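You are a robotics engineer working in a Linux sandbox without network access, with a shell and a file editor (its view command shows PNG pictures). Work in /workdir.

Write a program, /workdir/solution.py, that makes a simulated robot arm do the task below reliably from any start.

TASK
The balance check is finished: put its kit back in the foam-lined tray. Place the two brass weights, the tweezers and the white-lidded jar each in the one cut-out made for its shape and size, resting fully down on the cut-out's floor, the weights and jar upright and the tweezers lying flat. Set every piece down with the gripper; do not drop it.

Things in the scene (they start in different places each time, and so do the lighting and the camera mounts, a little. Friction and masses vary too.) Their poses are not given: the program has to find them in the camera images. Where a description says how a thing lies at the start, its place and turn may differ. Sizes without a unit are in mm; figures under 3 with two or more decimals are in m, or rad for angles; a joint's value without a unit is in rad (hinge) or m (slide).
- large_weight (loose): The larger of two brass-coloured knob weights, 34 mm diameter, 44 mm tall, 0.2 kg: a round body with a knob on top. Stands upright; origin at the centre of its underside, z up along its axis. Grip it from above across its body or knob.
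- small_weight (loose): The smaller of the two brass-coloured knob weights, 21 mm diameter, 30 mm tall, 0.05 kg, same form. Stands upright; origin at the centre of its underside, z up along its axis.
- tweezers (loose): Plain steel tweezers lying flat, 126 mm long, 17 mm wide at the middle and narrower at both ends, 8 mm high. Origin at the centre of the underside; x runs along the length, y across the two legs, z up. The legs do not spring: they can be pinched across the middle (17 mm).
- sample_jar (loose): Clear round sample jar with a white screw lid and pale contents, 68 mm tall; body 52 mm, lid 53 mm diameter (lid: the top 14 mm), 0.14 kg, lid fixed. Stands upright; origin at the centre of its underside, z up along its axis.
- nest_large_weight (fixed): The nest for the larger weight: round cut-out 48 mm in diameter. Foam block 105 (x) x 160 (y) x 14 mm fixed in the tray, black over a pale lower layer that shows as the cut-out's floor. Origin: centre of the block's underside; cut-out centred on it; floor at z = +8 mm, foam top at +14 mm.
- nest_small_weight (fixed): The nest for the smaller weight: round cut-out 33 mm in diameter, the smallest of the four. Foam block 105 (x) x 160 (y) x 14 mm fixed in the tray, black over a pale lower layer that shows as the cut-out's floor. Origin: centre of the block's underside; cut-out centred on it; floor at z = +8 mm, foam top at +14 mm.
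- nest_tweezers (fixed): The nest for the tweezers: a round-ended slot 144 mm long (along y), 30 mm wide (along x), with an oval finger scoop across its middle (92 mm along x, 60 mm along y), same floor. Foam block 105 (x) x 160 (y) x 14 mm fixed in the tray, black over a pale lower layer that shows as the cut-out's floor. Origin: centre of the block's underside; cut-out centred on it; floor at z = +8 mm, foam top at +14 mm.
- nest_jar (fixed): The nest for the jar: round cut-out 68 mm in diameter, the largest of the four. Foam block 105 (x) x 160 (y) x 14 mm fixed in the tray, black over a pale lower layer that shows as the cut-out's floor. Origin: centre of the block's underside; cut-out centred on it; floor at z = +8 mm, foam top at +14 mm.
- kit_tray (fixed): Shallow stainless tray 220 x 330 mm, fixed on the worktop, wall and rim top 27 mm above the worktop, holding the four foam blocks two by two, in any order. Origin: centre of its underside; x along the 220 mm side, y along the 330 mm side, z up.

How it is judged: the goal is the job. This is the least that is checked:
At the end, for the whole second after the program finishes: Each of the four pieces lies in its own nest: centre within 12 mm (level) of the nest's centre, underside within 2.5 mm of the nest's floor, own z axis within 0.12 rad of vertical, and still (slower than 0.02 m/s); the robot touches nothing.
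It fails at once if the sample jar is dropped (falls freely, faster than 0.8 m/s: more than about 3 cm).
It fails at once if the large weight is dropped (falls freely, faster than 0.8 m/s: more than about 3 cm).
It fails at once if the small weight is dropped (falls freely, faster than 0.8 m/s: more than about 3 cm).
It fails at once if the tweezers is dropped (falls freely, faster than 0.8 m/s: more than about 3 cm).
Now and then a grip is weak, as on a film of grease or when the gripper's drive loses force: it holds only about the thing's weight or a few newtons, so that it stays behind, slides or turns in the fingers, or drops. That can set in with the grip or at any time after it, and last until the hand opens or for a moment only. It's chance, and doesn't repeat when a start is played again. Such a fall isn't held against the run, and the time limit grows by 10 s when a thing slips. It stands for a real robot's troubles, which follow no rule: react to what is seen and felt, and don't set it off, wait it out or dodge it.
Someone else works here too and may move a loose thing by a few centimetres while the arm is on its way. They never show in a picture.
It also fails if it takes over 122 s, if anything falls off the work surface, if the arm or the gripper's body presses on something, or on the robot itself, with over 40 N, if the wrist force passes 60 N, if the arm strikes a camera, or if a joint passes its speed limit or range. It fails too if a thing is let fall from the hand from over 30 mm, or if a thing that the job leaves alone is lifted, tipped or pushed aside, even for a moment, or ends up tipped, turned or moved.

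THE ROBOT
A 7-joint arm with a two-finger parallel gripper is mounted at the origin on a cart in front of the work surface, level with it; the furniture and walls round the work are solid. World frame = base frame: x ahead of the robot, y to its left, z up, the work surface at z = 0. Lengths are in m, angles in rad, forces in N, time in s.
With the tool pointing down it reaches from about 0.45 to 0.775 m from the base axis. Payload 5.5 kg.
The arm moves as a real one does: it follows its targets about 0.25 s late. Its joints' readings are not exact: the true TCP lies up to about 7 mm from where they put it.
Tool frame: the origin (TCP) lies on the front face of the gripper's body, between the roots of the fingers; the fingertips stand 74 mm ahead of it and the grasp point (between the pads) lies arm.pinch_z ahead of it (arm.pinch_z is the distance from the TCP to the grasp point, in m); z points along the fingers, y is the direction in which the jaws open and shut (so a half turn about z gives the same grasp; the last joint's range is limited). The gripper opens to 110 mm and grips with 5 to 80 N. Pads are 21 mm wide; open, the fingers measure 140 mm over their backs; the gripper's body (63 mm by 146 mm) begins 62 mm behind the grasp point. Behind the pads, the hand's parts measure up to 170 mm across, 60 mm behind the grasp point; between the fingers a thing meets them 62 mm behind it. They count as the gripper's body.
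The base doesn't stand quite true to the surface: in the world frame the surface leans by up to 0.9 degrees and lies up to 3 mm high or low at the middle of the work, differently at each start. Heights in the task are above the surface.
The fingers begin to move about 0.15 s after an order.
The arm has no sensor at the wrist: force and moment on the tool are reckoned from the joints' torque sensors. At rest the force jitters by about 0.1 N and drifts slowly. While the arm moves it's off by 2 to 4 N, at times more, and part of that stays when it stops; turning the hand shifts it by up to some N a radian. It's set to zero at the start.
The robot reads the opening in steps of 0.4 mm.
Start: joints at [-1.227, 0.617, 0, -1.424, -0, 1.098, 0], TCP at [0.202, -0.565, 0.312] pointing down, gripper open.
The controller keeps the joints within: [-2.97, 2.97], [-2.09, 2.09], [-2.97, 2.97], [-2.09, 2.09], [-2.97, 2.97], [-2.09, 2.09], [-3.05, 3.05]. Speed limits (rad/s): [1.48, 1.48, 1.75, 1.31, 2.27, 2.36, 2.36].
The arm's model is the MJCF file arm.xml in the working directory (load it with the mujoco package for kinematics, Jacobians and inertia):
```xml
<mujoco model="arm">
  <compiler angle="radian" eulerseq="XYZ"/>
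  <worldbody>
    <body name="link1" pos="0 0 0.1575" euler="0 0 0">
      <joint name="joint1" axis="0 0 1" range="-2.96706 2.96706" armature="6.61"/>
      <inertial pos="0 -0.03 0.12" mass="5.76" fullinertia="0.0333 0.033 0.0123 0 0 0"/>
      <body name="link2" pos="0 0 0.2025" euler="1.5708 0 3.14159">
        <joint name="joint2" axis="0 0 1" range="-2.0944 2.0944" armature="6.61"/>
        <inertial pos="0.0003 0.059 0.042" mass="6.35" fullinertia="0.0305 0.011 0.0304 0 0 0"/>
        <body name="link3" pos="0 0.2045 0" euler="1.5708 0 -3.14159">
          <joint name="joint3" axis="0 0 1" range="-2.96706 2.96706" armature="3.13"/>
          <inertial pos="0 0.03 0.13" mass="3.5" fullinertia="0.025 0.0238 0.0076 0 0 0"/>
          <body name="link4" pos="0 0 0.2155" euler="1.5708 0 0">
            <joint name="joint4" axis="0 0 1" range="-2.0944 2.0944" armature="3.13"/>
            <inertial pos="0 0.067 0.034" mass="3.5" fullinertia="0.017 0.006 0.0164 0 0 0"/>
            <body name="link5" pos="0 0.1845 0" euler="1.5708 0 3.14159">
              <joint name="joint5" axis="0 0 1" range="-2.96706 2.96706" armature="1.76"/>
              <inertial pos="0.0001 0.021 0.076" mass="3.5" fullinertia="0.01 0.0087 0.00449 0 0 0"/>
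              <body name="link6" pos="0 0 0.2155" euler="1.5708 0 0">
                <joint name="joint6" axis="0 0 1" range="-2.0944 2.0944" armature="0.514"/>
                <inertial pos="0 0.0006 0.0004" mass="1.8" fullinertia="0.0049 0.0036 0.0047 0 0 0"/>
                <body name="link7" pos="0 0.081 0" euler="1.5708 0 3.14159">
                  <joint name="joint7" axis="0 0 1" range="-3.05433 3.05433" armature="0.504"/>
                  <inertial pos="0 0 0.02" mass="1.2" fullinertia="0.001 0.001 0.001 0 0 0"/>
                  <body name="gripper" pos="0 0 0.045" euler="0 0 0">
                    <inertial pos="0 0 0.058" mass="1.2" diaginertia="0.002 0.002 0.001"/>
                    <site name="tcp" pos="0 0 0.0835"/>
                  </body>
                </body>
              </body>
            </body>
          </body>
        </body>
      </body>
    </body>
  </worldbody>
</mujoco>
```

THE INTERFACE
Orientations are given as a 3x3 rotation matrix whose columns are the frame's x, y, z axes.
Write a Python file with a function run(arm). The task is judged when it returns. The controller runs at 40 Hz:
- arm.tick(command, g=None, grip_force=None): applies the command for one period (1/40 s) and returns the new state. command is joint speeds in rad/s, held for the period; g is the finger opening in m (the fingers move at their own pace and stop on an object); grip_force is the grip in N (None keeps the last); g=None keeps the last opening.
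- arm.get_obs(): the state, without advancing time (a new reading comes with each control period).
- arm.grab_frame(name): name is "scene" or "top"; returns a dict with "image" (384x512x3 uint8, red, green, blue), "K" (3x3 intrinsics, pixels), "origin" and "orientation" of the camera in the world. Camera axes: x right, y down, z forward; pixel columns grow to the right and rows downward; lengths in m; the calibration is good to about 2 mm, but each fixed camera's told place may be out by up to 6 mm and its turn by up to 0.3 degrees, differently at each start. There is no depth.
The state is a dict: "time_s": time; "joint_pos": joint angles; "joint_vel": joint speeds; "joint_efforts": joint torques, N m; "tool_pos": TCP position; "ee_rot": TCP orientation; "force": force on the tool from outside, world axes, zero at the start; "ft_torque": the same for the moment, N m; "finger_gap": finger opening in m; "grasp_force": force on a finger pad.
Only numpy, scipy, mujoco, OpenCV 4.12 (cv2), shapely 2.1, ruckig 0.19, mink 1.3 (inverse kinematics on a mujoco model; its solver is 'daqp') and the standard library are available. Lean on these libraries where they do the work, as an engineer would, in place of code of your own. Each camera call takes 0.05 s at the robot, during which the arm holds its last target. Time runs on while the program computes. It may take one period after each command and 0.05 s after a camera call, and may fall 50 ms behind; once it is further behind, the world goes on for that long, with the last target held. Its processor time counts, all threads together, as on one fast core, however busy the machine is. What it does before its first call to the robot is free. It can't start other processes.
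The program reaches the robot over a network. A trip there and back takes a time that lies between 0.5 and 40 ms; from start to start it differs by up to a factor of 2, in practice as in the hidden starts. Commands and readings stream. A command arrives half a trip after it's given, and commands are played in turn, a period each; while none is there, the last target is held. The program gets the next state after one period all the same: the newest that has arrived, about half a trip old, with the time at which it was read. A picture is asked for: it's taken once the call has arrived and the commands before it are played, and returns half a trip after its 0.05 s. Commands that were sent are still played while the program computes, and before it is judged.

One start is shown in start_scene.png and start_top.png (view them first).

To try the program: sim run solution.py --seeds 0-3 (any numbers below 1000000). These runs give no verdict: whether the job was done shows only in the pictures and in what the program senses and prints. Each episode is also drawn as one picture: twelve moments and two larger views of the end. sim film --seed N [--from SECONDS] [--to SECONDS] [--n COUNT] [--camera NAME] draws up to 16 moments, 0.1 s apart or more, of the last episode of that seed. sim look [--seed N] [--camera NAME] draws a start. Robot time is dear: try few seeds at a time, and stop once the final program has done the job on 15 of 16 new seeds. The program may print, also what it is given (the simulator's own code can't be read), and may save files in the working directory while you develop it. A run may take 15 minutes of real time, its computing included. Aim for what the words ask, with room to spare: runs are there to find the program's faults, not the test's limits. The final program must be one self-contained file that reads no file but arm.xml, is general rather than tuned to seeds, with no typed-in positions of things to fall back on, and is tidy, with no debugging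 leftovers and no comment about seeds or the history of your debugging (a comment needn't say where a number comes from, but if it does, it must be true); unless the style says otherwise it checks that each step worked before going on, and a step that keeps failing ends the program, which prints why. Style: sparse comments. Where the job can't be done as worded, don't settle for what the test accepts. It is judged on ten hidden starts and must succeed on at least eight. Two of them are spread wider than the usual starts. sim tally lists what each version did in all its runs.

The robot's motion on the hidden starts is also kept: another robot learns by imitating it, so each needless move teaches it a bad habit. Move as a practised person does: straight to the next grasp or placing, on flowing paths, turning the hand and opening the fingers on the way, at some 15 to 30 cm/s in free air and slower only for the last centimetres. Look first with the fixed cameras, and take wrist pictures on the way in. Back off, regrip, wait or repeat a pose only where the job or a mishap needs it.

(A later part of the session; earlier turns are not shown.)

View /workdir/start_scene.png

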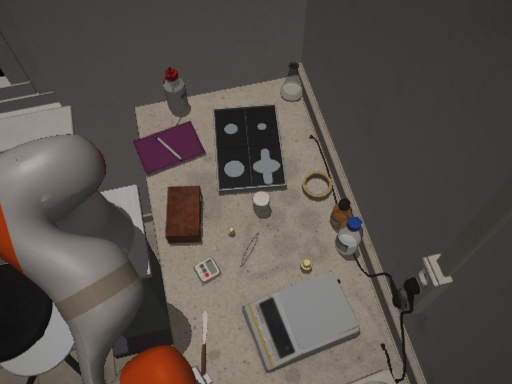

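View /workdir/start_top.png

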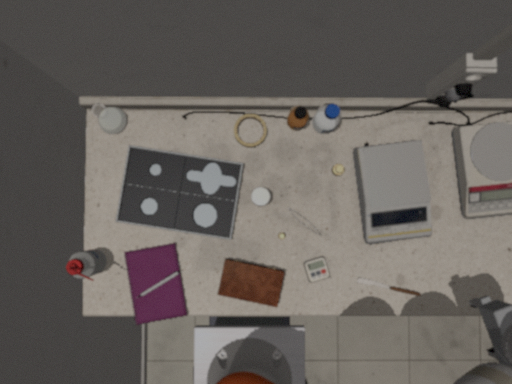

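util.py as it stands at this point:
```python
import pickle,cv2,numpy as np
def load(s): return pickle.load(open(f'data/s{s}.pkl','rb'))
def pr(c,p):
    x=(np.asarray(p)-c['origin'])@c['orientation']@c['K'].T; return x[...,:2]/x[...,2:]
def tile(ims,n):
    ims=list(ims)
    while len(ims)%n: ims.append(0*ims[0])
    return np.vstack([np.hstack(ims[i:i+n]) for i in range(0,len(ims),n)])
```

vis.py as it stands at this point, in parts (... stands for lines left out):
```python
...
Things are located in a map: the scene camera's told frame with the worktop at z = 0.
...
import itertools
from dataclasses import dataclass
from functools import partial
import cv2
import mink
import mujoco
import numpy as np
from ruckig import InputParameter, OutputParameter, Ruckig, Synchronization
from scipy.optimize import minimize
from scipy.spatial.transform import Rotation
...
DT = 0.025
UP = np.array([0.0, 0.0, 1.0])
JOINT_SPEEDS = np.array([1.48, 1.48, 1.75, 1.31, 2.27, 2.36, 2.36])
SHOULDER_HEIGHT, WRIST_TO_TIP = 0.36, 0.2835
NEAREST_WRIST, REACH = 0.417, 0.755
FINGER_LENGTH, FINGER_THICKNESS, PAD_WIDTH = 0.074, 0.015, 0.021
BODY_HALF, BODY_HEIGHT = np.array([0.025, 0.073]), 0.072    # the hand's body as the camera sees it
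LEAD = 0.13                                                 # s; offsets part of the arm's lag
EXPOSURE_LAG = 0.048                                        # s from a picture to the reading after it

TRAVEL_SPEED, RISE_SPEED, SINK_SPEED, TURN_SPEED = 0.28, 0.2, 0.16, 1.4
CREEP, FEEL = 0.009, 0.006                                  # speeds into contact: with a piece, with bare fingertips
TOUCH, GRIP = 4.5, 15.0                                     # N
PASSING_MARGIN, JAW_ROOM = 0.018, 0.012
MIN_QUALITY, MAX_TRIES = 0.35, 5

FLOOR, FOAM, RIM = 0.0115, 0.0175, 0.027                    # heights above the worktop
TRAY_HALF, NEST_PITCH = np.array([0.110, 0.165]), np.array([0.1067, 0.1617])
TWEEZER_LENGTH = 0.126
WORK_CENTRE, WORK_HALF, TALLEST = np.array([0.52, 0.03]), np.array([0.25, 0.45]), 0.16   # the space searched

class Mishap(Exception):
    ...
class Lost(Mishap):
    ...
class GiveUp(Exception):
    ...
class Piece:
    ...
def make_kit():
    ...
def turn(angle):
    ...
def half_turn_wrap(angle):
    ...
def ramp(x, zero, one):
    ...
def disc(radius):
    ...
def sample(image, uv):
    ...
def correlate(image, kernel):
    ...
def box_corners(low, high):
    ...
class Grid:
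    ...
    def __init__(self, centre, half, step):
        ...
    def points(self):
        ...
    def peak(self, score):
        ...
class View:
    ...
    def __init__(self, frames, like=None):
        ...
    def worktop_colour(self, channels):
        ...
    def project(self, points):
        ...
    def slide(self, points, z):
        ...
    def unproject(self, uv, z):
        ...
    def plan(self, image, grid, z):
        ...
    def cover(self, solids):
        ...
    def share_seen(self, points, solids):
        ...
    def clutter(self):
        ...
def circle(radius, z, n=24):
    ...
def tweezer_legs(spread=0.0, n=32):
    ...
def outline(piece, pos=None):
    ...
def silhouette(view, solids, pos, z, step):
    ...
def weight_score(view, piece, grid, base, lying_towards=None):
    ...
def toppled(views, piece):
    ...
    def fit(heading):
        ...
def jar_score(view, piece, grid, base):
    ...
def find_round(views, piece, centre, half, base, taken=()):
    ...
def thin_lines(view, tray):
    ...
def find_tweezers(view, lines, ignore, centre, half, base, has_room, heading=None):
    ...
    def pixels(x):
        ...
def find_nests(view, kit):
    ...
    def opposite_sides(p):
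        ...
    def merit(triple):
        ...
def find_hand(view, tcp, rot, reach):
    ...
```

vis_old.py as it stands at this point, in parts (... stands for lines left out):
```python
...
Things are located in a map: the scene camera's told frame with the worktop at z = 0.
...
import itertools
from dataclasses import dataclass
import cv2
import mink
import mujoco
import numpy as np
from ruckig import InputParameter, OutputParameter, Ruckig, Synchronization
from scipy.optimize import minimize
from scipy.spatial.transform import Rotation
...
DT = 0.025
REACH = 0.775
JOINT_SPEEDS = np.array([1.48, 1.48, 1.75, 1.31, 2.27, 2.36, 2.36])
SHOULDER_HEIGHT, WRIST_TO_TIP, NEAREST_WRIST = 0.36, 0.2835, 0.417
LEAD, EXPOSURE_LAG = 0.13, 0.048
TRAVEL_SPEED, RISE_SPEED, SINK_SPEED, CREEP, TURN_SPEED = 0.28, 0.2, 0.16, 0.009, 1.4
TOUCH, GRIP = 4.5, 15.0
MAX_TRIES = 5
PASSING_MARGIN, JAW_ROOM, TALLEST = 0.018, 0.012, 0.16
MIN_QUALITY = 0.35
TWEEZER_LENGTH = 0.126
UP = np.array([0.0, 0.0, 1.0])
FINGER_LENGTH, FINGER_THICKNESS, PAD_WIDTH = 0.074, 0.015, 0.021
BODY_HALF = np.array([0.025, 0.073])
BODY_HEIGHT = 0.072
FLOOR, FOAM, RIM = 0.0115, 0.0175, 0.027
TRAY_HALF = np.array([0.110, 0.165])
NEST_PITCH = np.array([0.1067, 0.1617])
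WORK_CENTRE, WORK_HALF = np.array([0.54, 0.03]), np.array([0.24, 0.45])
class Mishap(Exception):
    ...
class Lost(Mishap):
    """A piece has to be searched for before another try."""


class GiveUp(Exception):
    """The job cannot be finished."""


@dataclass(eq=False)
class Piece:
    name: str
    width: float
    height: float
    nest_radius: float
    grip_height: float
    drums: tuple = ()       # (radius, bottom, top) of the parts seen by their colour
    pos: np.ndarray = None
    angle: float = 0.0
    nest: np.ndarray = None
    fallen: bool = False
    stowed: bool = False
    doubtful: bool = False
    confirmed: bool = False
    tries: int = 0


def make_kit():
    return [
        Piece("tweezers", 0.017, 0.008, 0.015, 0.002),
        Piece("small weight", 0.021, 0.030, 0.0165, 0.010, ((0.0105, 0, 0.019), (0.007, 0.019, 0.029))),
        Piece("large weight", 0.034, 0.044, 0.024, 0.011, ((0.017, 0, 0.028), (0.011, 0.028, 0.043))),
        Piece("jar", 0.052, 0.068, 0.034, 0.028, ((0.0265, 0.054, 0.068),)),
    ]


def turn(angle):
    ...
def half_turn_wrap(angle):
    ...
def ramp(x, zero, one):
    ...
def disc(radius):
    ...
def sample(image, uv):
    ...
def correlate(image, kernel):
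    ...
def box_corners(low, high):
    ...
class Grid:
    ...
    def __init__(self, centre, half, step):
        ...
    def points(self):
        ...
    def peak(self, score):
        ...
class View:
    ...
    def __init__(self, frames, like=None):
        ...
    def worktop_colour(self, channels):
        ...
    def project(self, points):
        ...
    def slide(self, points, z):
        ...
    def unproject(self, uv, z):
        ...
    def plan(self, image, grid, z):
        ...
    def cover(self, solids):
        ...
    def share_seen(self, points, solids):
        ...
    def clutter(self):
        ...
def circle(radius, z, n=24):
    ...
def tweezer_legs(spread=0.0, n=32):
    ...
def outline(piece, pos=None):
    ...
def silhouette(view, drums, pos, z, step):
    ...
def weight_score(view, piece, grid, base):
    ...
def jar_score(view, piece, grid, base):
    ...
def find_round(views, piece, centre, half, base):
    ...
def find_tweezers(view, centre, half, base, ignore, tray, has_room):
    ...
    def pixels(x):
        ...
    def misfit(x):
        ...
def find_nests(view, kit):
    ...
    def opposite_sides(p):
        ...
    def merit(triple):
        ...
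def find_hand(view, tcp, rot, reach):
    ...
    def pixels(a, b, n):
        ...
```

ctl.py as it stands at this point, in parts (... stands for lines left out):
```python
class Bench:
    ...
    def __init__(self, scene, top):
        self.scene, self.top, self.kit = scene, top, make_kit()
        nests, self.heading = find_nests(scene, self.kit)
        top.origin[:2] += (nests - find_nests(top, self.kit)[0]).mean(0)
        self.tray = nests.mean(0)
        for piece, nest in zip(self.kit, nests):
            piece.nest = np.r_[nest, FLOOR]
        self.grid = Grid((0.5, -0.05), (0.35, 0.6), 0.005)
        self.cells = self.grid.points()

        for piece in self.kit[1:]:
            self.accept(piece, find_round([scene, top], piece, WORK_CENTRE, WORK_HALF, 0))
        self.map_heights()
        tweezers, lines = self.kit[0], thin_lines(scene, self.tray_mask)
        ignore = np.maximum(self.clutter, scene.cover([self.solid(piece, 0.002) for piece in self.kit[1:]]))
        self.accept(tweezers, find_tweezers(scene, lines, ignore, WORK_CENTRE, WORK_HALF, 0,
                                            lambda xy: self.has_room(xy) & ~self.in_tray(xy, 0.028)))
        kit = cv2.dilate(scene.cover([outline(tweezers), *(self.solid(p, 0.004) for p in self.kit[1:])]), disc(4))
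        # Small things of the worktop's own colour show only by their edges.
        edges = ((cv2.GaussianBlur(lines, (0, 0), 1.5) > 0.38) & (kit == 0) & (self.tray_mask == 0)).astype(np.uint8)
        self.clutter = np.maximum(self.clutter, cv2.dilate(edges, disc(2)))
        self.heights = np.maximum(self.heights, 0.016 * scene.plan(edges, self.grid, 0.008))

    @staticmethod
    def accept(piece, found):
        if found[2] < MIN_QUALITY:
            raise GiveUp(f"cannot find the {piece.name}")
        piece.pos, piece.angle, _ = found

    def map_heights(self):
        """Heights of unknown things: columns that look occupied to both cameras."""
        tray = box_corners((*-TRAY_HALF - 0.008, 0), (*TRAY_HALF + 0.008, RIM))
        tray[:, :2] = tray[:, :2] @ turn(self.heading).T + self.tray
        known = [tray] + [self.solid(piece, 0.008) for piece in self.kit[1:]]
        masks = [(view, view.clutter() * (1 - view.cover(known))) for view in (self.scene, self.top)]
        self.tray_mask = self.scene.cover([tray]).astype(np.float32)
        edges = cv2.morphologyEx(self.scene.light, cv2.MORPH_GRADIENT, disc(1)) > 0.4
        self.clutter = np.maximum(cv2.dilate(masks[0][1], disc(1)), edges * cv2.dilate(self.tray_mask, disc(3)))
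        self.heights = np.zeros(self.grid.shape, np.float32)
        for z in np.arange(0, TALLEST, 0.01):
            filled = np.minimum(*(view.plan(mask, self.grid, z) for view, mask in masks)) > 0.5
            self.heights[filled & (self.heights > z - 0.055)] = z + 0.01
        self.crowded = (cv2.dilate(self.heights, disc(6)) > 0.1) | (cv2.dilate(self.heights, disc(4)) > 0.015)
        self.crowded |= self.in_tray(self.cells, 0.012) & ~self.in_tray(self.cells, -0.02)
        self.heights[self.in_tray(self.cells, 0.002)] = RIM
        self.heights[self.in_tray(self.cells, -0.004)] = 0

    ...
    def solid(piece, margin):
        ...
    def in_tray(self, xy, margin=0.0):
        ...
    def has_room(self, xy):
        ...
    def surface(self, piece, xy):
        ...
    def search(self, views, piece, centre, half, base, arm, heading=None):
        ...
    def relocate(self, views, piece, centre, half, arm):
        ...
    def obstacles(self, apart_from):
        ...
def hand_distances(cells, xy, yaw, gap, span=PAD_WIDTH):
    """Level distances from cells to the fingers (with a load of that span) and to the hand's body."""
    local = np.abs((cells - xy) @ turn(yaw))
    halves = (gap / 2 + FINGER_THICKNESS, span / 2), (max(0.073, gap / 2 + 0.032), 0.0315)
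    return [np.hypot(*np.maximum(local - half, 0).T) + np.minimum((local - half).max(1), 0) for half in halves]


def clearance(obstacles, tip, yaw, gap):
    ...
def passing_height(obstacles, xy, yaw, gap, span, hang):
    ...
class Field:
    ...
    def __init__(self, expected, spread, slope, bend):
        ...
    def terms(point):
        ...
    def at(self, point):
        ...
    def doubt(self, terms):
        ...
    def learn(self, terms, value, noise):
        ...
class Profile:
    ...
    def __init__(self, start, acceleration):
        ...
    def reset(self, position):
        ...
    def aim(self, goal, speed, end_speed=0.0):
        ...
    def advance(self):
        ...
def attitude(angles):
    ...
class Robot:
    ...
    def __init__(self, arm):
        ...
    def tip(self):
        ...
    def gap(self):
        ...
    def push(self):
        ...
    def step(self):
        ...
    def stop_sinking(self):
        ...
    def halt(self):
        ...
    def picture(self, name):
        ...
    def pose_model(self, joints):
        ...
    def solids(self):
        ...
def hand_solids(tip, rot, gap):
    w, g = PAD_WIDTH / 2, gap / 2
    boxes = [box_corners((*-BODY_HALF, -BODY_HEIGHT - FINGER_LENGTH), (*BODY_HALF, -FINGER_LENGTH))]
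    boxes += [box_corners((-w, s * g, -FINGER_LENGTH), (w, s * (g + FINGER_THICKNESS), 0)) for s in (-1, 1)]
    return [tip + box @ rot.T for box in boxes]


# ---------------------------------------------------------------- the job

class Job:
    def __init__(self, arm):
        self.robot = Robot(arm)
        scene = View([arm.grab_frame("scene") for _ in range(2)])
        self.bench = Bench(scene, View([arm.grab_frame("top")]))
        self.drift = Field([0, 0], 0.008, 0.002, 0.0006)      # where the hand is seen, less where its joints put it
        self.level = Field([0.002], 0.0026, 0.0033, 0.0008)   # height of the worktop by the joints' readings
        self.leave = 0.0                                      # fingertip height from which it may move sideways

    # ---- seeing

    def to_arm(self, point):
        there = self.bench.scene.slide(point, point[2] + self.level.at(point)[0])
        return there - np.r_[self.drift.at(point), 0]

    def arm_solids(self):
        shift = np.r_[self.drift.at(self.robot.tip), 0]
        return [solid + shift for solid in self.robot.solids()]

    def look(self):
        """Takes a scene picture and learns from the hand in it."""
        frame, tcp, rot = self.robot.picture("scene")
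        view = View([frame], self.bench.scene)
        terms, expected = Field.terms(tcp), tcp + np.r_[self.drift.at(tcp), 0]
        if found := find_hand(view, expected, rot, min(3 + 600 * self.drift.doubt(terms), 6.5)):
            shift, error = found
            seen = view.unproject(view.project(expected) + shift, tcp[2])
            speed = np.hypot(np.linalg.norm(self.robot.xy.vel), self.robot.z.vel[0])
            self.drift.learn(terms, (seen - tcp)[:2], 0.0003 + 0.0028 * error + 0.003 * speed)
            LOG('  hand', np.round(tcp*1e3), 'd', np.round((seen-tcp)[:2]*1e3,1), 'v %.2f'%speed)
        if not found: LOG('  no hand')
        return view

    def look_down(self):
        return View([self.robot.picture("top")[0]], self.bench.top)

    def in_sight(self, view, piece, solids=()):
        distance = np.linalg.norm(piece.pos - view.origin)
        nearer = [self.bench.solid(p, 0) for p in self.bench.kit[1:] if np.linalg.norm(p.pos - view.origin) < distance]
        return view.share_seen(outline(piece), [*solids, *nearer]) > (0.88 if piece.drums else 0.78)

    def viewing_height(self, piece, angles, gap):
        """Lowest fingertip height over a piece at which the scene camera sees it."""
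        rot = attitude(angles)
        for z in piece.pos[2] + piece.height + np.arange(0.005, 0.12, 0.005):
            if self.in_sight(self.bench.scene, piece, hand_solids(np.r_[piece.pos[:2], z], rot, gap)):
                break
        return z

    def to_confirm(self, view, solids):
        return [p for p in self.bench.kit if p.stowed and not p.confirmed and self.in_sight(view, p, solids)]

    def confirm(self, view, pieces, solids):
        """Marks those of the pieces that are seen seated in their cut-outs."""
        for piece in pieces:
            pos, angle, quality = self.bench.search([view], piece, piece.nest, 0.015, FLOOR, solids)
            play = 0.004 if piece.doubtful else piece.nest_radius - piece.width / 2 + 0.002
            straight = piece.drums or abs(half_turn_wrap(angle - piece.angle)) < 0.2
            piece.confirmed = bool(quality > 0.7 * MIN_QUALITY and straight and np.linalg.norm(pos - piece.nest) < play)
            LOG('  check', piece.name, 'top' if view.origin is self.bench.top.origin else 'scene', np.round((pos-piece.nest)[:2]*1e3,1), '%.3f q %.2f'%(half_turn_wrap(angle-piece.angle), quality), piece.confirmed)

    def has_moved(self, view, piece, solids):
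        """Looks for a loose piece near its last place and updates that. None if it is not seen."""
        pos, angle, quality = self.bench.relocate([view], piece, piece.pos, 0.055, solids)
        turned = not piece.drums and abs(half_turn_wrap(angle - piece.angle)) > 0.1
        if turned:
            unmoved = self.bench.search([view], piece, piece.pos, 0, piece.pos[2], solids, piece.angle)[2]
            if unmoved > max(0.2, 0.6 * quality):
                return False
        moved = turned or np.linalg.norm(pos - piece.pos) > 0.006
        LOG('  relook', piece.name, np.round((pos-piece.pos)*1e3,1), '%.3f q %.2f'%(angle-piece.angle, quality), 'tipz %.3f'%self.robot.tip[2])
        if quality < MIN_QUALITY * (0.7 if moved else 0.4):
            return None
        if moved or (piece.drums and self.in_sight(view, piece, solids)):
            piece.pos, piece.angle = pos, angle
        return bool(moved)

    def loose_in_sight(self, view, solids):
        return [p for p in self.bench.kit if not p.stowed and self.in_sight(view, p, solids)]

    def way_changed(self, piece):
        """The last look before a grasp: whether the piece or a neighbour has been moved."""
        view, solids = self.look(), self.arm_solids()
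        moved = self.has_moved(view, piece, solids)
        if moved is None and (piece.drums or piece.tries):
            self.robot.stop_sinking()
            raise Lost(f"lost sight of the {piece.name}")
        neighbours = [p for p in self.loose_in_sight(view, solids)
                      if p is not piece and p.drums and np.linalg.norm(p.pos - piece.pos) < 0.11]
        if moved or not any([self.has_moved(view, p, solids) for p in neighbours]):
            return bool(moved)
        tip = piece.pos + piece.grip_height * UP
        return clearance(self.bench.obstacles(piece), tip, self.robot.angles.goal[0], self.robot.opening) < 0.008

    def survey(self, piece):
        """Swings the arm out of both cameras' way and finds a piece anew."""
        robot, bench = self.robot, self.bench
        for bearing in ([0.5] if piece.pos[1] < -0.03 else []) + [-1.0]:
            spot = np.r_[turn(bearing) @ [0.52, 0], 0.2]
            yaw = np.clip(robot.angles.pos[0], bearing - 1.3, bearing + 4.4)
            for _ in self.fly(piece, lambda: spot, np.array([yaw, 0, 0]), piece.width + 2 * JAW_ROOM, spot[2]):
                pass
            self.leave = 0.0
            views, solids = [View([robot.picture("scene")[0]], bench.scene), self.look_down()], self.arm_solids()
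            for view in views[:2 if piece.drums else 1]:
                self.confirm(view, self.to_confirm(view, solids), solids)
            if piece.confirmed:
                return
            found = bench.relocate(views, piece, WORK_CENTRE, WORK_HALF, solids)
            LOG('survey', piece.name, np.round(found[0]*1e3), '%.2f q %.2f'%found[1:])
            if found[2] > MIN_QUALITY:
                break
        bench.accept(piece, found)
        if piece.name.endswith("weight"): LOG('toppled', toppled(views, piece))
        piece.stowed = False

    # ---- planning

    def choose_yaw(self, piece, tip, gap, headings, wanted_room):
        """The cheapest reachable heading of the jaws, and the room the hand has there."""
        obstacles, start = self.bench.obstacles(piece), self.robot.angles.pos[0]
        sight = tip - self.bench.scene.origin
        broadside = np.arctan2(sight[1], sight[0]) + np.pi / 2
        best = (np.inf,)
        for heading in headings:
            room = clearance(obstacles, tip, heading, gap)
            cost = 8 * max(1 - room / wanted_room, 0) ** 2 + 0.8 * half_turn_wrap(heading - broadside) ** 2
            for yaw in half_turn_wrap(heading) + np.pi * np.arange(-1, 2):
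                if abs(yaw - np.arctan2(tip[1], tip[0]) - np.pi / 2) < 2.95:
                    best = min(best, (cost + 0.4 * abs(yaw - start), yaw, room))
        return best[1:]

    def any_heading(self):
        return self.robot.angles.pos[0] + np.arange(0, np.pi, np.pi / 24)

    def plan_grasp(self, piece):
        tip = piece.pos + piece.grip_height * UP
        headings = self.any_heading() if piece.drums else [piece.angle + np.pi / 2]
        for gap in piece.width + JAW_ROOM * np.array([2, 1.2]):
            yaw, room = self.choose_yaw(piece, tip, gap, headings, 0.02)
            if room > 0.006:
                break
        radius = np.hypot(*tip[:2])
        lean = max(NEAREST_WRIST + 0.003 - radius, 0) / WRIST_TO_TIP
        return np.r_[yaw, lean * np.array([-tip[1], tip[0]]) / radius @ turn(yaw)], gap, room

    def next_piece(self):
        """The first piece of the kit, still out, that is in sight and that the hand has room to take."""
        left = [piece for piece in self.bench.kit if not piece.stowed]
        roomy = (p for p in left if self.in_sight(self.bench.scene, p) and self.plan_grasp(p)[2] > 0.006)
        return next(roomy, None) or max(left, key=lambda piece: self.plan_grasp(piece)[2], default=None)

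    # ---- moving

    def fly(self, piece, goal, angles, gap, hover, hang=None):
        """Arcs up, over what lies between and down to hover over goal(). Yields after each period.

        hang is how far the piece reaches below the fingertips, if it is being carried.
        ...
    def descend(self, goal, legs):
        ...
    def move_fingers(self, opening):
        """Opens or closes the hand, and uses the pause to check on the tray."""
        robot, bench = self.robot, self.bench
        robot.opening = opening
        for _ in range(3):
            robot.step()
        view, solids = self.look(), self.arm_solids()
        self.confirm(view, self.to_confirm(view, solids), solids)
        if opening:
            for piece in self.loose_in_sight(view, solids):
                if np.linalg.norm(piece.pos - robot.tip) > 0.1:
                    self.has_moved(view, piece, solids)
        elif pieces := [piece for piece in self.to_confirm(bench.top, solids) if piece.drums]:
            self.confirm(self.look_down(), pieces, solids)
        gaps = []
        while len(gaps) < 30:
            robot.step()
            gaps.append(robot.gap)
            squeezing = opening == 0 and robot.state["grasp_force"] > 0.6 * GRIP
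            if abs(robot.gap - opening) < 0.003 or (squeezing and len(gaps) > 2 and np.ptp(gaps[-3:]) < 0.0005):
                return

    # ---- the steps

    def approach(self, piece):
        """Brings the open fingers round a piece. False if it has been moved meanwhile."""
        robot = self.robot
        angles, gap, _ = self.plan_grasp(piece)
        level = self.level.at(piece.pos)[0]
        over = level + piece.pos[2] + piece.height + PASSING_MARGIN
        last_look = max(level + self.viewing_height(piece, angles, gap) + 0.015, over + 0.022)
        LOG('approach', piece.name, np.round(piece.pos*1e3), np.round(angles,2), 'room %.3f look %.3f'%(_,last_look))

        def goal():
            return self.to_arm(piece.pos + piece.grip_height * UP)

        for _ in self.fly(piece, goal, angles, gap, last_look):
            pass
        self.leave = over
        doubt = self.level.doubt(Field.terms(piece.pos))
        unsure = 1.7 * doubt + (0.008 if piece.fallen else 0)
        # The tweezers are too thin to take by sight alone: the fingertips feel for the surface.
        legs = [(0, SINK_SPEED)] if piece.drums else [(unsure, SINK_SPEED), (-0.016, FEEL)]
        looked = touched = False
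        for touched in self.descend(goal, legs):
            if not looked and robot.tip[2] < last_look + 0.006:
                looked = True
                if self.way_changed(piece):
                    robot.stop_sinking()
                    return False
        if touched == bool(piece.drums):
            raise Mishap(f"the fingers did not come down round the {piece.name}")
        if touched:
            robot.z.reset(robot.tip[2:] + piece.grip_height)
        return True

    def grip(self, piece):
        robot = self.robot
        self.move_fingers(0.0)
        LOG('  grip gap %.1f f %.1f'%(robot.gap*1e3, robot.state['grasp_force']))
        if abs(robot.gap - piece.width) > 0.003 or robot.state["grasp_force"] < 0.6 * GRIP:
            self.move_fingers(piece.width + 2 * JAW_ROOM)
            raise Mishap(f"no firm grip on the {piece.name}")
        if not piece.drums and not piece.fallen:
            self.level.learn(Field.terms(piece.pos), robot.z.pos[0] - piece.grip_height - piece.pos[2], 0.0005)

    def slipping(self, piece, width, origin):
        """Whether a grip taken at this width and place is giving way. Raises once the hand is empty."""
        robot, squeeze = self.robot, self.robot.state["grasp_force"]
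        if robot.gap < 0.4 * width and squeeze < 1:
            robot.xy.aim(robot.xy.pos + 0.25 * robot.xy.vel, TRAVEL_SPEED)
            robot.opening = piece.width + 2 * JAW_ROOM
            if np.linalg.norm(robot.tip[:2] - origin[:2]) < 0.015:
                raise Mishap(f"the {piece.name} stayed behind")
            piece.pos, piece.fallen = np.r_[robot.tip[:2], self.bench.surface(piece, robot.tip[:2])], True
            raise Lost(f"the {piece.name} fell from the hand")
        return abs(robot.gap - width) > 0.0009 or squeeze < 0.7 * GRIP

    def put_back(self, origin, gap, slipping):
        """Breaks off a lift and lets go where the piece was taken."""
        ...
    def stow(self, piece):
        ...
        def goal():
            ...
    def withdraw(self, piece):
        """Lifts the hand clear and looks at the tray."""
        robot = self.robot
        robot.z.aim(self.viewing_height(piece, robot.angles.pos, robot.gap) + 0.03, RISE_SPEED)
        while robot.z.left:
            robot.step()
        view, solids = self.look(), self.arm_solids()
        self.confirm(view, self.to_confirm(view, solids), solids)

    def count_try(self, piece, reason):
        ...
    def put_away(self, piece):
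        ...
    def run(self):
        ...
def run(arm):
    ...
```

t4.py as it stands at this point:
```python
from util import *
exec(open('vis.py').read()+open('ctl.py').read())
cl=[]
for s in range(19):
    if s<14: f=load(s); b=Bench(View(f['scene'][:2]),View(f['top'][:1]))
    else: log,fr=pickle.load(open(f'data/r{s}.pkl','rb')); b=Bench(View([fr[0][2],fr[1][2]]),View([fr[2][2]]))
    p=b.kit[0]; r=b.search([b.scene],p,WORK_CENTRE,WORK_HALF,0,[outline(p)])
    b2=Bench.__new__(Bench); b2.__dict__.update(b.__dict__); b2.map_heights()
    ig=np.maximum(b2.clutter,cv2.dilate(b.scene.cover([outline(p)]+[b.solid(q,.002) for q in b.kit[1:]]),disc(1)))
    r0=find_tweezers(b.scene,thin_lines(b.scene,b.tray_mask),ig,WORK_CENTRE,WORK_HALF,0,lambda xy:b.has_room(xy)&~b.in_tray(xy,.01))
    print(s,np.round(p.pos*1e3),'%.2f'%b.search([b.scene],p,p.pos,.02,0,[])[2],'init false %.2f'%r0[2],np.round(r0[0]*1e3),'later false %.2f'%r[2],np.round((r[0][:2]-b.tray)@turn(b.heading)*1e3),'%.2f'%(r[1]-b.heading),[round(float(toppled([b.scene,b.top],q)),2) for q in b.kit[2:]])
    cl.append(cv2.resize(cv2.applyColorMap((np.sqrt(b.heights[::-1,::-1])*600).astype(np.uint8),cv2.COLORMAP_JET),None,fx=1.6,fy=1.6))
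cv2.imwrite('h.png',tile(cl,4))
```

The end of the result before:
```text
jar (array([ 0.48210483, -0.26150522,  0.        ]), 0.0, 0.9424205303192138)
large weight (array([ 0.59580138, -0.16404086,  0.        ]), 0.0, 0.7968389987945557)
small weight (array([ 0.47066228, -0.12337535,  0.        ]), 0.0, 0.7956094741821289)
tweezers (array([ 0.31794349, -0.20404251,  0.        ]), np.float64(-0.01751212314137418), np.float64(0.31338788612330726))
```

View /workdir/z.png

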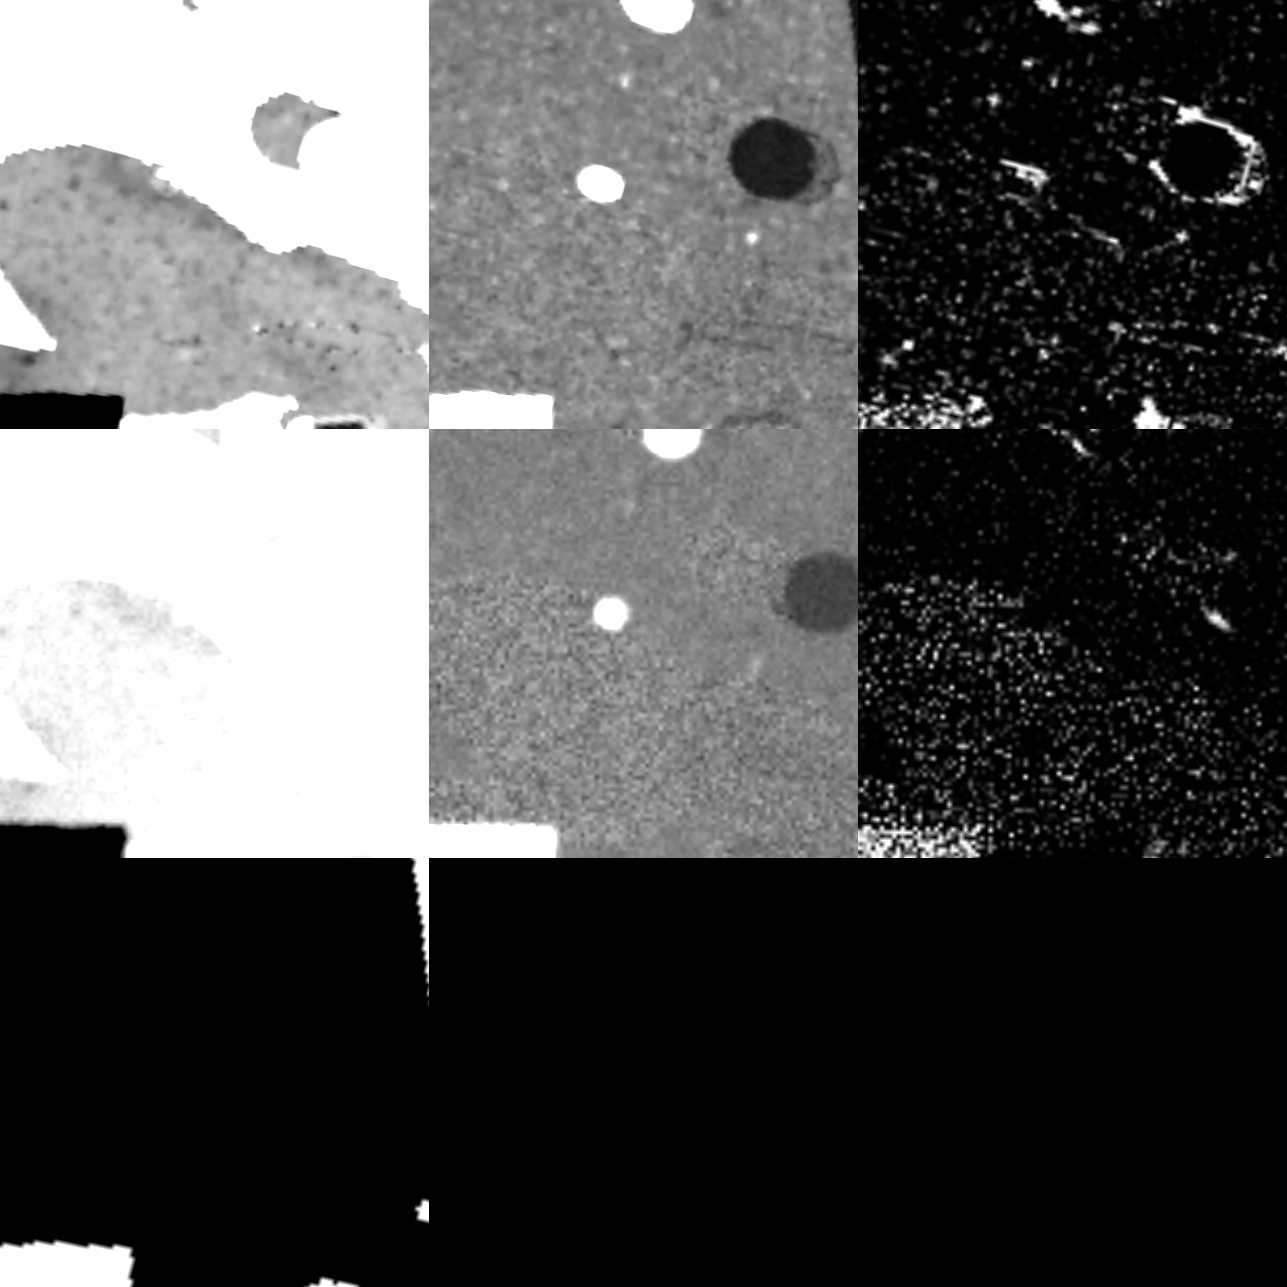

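```bash
cd /workdir; cp ctl.py ctl_old.py; cp vis.py vis_old.py; cat > ed.py <<'E'
def sub(f,pairs):
    s=open(f).read()
    for a,b in pairs:
        assert s.count(a)==1,(s.count(a),a)
        s=s.replace(a,b)
    open(f,'w').write(s)
E
python - <<'E'
from ed import sub
sub('vis.py',[
("MIN_QUALITY, MAX_TRIES = 0.35, 5","MIN_QUALITY, GOOD_QUALITY, MAX_TRIES = 0.35, 0.48, 5"),
("    fallen: bool = False\n","    spotted: bool = False\n    fallen: bool = False\n"),
("def make_kit():",'''@dataclass
class Grasp:
    angles: np.ndarray
    gap: float
    offset: np.ndarray      # from the piece's origin to between the fingertips
    room: float


def make_kit():'''),
])
s=open('ctl.py').read()
a=s.index("        tweezers, lines = self.kit[0], thin_lines(scene"); b=s.index("    def map_heights")
s=s[:a]+'''        self.spot_tweezers(scene, [], GOOD_QUALITY)

    @staticmethod
    def accept(piece, found):
        if found[2] < MIN_QUALITY:
            raise GiveUp(f"cannot find the {piece.name}")
        piece.pos, piece.angle, piece.spotted = *found[:2], True

    def spot_tweezers(self, view, arm, least_quality):
        """Searches the worktop for the tweezers, which the arm's shadow can all but hide."""
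        tweezers, lines = self.kit[0], thin_lines(view, self.tray_mask)
        known = view.cover([*arm, *(self.solid(piece, 0.003) for piece in self.kit[1:])])
        tweezers.pos, tweezers.angle, quality = find_tweezers(
            view, lines, np.maximum(self.clutter, known), WORK_CENTRE, WORK_HALF, 0,
            lambda xy: self.has_room(xy) & ~self.in_tray(xy, 0.028))
        tweezers.spotted = quality > least_quality
        LOG('spot', np.round(tweezers.pos*1e3), '%.2f q %.2f'%(tweezers.angle, quality))
        if tweezers.spotted:
            # Other small things of the worktop's own colour show only by their edges.
            known = cv2.dilate(known | view.cover([outline(tweezers)]), disc(4))
            edges = np.uint8((cv2.GaussianBlur(lines, (0, 0), 1.5) > 0.38) & (known == 0) & (self.tray_mask == 0))
            self.clutter = np.maximum(self.clutter, cv2.dilate(edges, disc(2)))
            self.heights = np.maximum(self.heights, 0.016 * view.plan(edges, self.grid, 0.008))

'''+s[b:]
a=s.index("    def plan_grasp"); b=s.index("    # ---- moving")
s=s[:a]+'''    def by_touch(self, piece):
        """Whether the fingertips feel for the surface: at the thin tweezers, and at a weight if they have not yet."""
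        return not piece.drums or (piece.name != "jar" and not self.felt)

    def plan_grasp(self, piece):
        headings = self.any_heading() if piece.drums else [piece.angle + np.pi / 2]
        lowest = piece.pos + (0 if self.by_touch(piece) else piece.grip_height) * UP
        # Beside a tall thing the hand stands off, wide open, and one finger sweeps the tweezers to its middle.
        sweeps = [] if piece.drums else [0.014, -0.014, 0.028, -0.028]
        grasps = []
        for spare, sweep in [(JAW_ROOM, 0), *((0.6 * JAW_ROOM, s) for s in [0, *sweeps])]:
            gap, offset = piece.width + 2 * (spare + abs(sweep)), np.r_[turn(piece.angle) @ [0, sweep], 0]
            tip = lowest + offset
            yaw, room = self.choose_yaw(piece, tip, gap, headings, 0.02)
            radius = np.hypot(*tip[:2])
            lean = max(NEAREST_WRIST + 0.003 - radius, 0) / WRIST_TO_TIP
            angles = np.r_[yaw, lean * np.array([-tip[1], tip[0]]) / radius @ turn(yaw)]
            grasps.append(Grasp(angles, gap, offset + piece.grip_height * UP, room))
            if room > ENOUGH_ROOM:
                break
        return max(grasps, key=lambda grasp: grasp.room)

    def next_piece(self):
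        """The first piece of the kit, still out, that is in sight and that the hand has room to take."""
        tweezers, jar = self.bench.kit[:2]
        if jar.stowed and not tweezers.spotted:
            self.seek_tweezers()
        left = [piece for piece in self.bench.kit if piece.spotted and not piece.stowed]
        roomy = (p for p in left if self.in_sight(self.bench.scene, p) and self.plan_grasp(p).room > ENOUGH_ROOM)
        return next(roomy, None) or max(left, key=lambda piece: self.plan_grasp(piece).room, default=None)

'''+s[b:]
a=s.index("    def approach"); b=s.index("    def slipping")
s=s[:a]+'''    def approach(self, piece):
        """Brings the open fingers round a piece. False if it has been moved meanwhile."""
        robot, grasp, by_touch = self.robot, self.plan_grasp(piece), self.by_touch(piece)
        level = self.level.at(piece.pos)[0]
        over = level + piece.pos[2] + piece.height + PASSING_MARGIN
        visible = self.viewing_height(piece, piece.pos + grasp.offset, grasp.angles, grasp.gap)
        last_look = max(level + visible + 0.015, over + 0.022)
        LOG('approach', piece.name, np.round(piece.pos*1e3), np.round(grasp.angles,2), np.round(grasp.offset*1e3), 'room %.3f look %.3f'%(grasp.room,last_look))

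        def goal():
            return self.to_arm(piece.pos + grasp.offset)

        for _ in self.fly(piece, goal, grasp.angles, grasp.gap, last_look):
            pass
        self.leave = over
        unsure = 0.002 + 1.7 * self.level.doubt(Field.terms(piece.pos)) + (0.008 if piece.fallen else 0)
        fast, slow = (unsure - piece.grip_height, -0.014 - piece.grip_height) if by_touch else (0, 0)
        obstacles = self.bench.obstacles(piece)
        while clearance(obstacles, piece.pos + grasp.offset + fast * UP, grasp.angles[0], grasp.gap) < 0:
            fast += 0.01
        legs = [(fast, SINK_SPEED)] + ([(slow, FEEL)] if slow < fast else [])
        looked = touched = False
        for touched in self.descend(goal, legs):
            if not looked and robot.tip[2] < last_look + 0.006:
                looked = True
                if self.way_changed(piece, grasp):
                    robot.stop_sinking()
                    return False
        if touched != by_touch or (touched and robot.tip[2] > level + piece.pos[2] + 2 * unsure + 0.003):
            raise Mishap(f"the fingers did not come down round the {piece.name}")
        if touched:
            surface = robot.tip[2]
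            robot.z.reset([surface + 0.002])
            robot.z.aim(surface + piece.grip_height, RISE_SPEED)
            while robot.z.left:
                robot.step()
        piece.pos = piece.pos + grasp.offset * [1, 1, 0]
        return True

    def grip(self, piece):
        robot = self.robot
        self.move_fingers(0.0)
        LOG('  grip gap %.1f f %.1f'%(robot.gap*1e3, robot.state['grasp_force']))
        if abs(robot.gap - piece.width) > 0.003 or robot.state["grasp_force"] < 0.6 * GRIP:
            self.move_fingers(piece.width + 2 * JAW_ROOM)
            raise Mishap(f"no firm grip on the {piece.name}")
        if self.by_touch(piece) and not piece.fallen:
            self.level.learn(Field.terms(piece.pos), robot.z.pos[0] - piece.grip_height - piece.pos[2], 0.0005)
            self.felt = True

'''+s[b:]
open('ctl.py','w').write(s)
sub('vis.py',[("PASSING_MARGIN, JAW_ROOM = 0.018, 0.012","PASSING_MARGIN, JAW_ROOM, ENOUGH_ROOM = 0.018, 0.012, 0.006")])
sub('ctl.py',[
("gap / 2 + 0.032), 0.0315)","gap / 2 + 0.03), 0.0315)"),
("may move sideways\n","may move sideways\n        self.felt = False                                     # whether the fingertips have touched the worktop\n"),
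("def viewing_height(self, piece, angles, gap):","def viewing_height(self, piece, spot, angles, gap):"),
('"""Lowest fingertip height over a piece at which the scene camera sees it."""','"""Lowest fingertip height over a spot at which the scene camera sees a piece."""'),
("np.r_[piece.pos[:2], z], rot","np.r_[spot[:2], z], rot"),
("self.viewing_height(piece, robot.angles.pos, robot.gap)","self.viewing_height(piece, piece.pos, robot.angles.pos, robot.gap)"),
("        moved = turned or np.linalg.norm(pos - piece.pos) > 0.006\n",
 "        tolerance = (0.006 if piece.drums or piece.tries else 0.012, 0.006)\n        moved = turned or np.linalg.norm((pos - piece.pos)[:2] @ turn(piece.angle) / tolerance) > 1\n"),
("if not p.stowed and self.in_sight(view, p, solids)]","if p.spotted and not p.stowed and self.in_sight(view, p, solids)]"),
("def way_changed(self, piece):","def way_changed(self, piece, grasp):"),
("""        tip = piece.pos + piece.grip_height * UP
        return clearance(self.bench.obstacles(piece), tip, self.robot.angles.goal[0], self.robot.opening) < 0.008
""","""        return clearance(self.bench.obstacles(piece), piece.pos + grasp.offset, grasp.angles[0], grasp.gap) < 0.008

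    def stand_aside(self, piece, bearing):
        spot = np.r_[turn(bearing) @ [0.52, 0], 0.2]
        yaw = np.clip(self.robot.angles.pos[0], bearing - 1.3, bearing + 4.4)
        for _ in self.fly(piece, lambda: spot, np.array([yaw, 0, 0]), piece.width + 2 * JAW_ROOM, spot[2]):
            pass
        self.leave = 0.0
        return View([self.robot.picture("scene")[0]], self.bench.scene), self.arm_solids()

    def seek_tweezers(self):
        for bearing in (0.5, -0.8):
            self.bench.spot_tweezers(*self.stand_aside(self.bench.kit[0], bearing), MIN_QUALITY)
            if self.bench.kit[0].spotted:
                return
        raise GiveUp("cannot find the tweezers")
"""),
("""        robot, bench = self.robot, self.bench
        for bearing in ([0.5] if piece.pos[1] < -0.03 else []) + [-1.0]:
            spot = np.r_[turn(bearing) @ [0.52, 0], 0.2]
            yaw = np.clip(robot.angles.pos[0], bearing - 1.3, bearing + 4.4)
            for _ in self.fly(piece, lambda: spot, np.array([yaw, 0, 0]), piece.width + 2 * JAW_ROOM, spot[2]):
                pass
            self.leave = 0.0
            views, solids = [View([robot.picture("scene")[0]], bench.scene), self.look_down()], self.arm_solids()
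""","""        bench = self.bench
        for bearing in ([0.5] if piece.pos[1] < -0.03 else []) + [-1.0]:
            scene, solids = self.stand_aside(piece, bearing)
            views = [scene, self.look_down()]
"""),
("""        if opening:
            for piece in self.loose""","""        if opening:
            if not bench.kit[0].spotted:
                bench.spot_tweezers(view, solids, GOOD_QUALITY)
            for piece in self.loose"""),
])
E
cat > t4.py <<'E'
from util import *
import sys
def LOG(*a): print(*a,end=' | ')
exec(open('vis.py').read()+open('ctl.py').read())
cl=[]
class A:
    def __init__(s,fr,o): s.fr=list(fr); s.o=o
    def get_obs(s): return s.o
    def grab_frame(s,n): return s.fr.pop(0)
for s in eval(sys.argv[1]):
    log,fr=pickle.load(open(f'data/r{s}.pkl','rb')); print(s,end=' ')
    j=Job(A([f[2] for f in fr[:3]],fr[0][1])); b=j.bench; p=b.kit[0]
    b2=Bench.__new__(Bench); b2.__dict__.update(b.__dict__); b2.map_heights()
    ig=np.maximum(b2.clutter,cv2.dilate(b.scene.cover([outline(p)]+[b.solid(q,.002) for q in b.kit[1:]]),disc(1)))
    r0=find_tweezers(b.scene,thin_lines(b.scene,b.tray_mask),ig,WORK_CENTRE,WORK_HALF,0,lambda xy:b.has_room(xy)&~b.in_tray(xy,.028))
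    G=[j.plan_grasp(q) for q in b.kit]
    print('false %.2f'%r0[2],np.round(r0[0][:2]*1e3),'room',[round(g.room*1e3) for g in G],'sweep',round(np.hypot(*G[0].offset[:2])*1e3),'first',j.next_piece().name)
    im=cv2.applyColorMap((np.sqrt(b.heights[::-1,::-1])*600).astype(np.uint8),cv2.COLORMAP_JET); cv2.putText(im,str(s),(2,135),0,.4,(255,255,255))
    cl.append(cv2.resize(im,None,fx=1.6,fy=1.6))
cv2.imwrite('h.png',tile(cl,4))
E
python t4.py "range(24)"
```

View /workdir/h.png

```text
0 spot [541. -61.   0.] 0.94 q 0.54 | false 0.28 [ 319. -179.] room [42, 52, 54, 7] sweep 0 first tweezers
1 spot [ 477. -139.    0.] 0.02 q 0.75 | false 0.21 [ 360. -155.] room [10, 40, 24, 13] sweep 0 first tweezers
2 spot [555.   3.   0.] -0.06 q 0.84 | false 0.30 [ 326. -241.] room [-10, 45, 16, 11] sweep 28 first jar
3 spot [ 582. -192.    0.] -1.10 q 0.64 | false 0.28 [ 338. -212.] room [47, 52, 48, 43] sweep 0 first tweezers
4 spot [551. -84.   0.] 0.55 q 0.70 | false 0.32 [ 298. -164.] room [7, 45, 20, 22] sweep 14 first tweezers
5 spot [472. -94.   0.] 0.19 q 0.78 | false 0.33 [ 346. -209.] room [15, 35, 38, 24] sweep 14 first tweezers
6 spot [614. -82.   0.] -0.84 q 0.75 | false 0.28 [ 356. -227.] room [11, 61, 50, 29] sweep 0 first tweezers
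7 spot [ 360. -221.    0.] -0.58 q 0.70 | false 0.38 [ 299. -241.] room [14, 20, 19, 23] sweep 0 first tweezers
8 spot [ 528. -153.    0.] -1.47 q 0.60 | false 0.23 [ 319. -254.] room [-5, 46, 41, 41] sweep 28 first jar
9 spot [ 458. -120.    0.] -0.09 q 0.77 | false 0.29 [ 333. -188.] room [38, 41, 42, 15] sweep 0 first tweezers
10 spot [ 438. -249.    0.] -0.71 q 0.57 | false 0.22 [ 300. -136.] room [10, 28, 23, 68] sweep 0 first tweezers
11 spot [512. -44.   0.] 1.06 q 0.50 | false 0.23 [ 298. -254.] room [66, 18, 19, 16] sweep 0 first tweezers
12 spot [448.  27.   0.] -0.05 q 0.76 | false 0.31 [ 364. -186.] room [22, 21, 19, 20] sweep 0 first tweezers
13 spot [ 582. -213.    0.] -0.78 q 0.64 | false 0.28 [ 377. -194.] room [24, 52, 23, 26] sweep 0 first tweezers
14 spot [424.  12.   0.] -0.19 q 0.69 | false 0.20 [ 321. -174.] room [37, 21, 22, 18] sweep 0 first tweezers
15 spot [ 485. -144.    0.] -1.37 q 0.59 | false 0.25 [ 314. -252.] room [4, 55, 16, 53] sweep 28 first jar
16 spot [554. -76.   0.] 1.50 q 0.56 | false 0.30 [ 328. -232.] room [55, 61, 20, 48] sweep 0 first tweezers
17 spot [ 337. -273.    0.] -0.88 q 0.71 | false 0.27 [ 391. -228.] room [14, 93, 39, 9] sweep 0 first tweezers
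18 spot [569. -52.   0.] -0.08 q 0.78 | false 0.28 [ 308. -268.] room [38, 46, 22, 21] sweep 0 first tweezers
19 spot [ 596. -204.    0.] -0.86 q 0.71 | false 0.30 [ 274. -208.] room [32, 52, 24, 22] sweep 0 first tweezers
20 spot [ 318. -204.    0.] -0.02 q 0.31 | false 0.20 [746. -76.] room [1, 29, 46, 75] sweep 14 first jar
21 spot [ 606. -256.    0.] 0.02 q 0.73 | false 0.28 [ 373. -252.] room [2, 40, 20, 28] sweep 28 first jar
22 spot [ 589. -234.    0.] -0.38 q 0.76 | false 0.30 [ 336. -192.] room [15, 22, 20, 39] sweep 14 first tweezers
23 spot [ 385. -238.    0.] -0.55 q 0.65 | false 0.32 [ 275. -206.] room [31, 47, 19, 20] sweep 0 first tweezers
```

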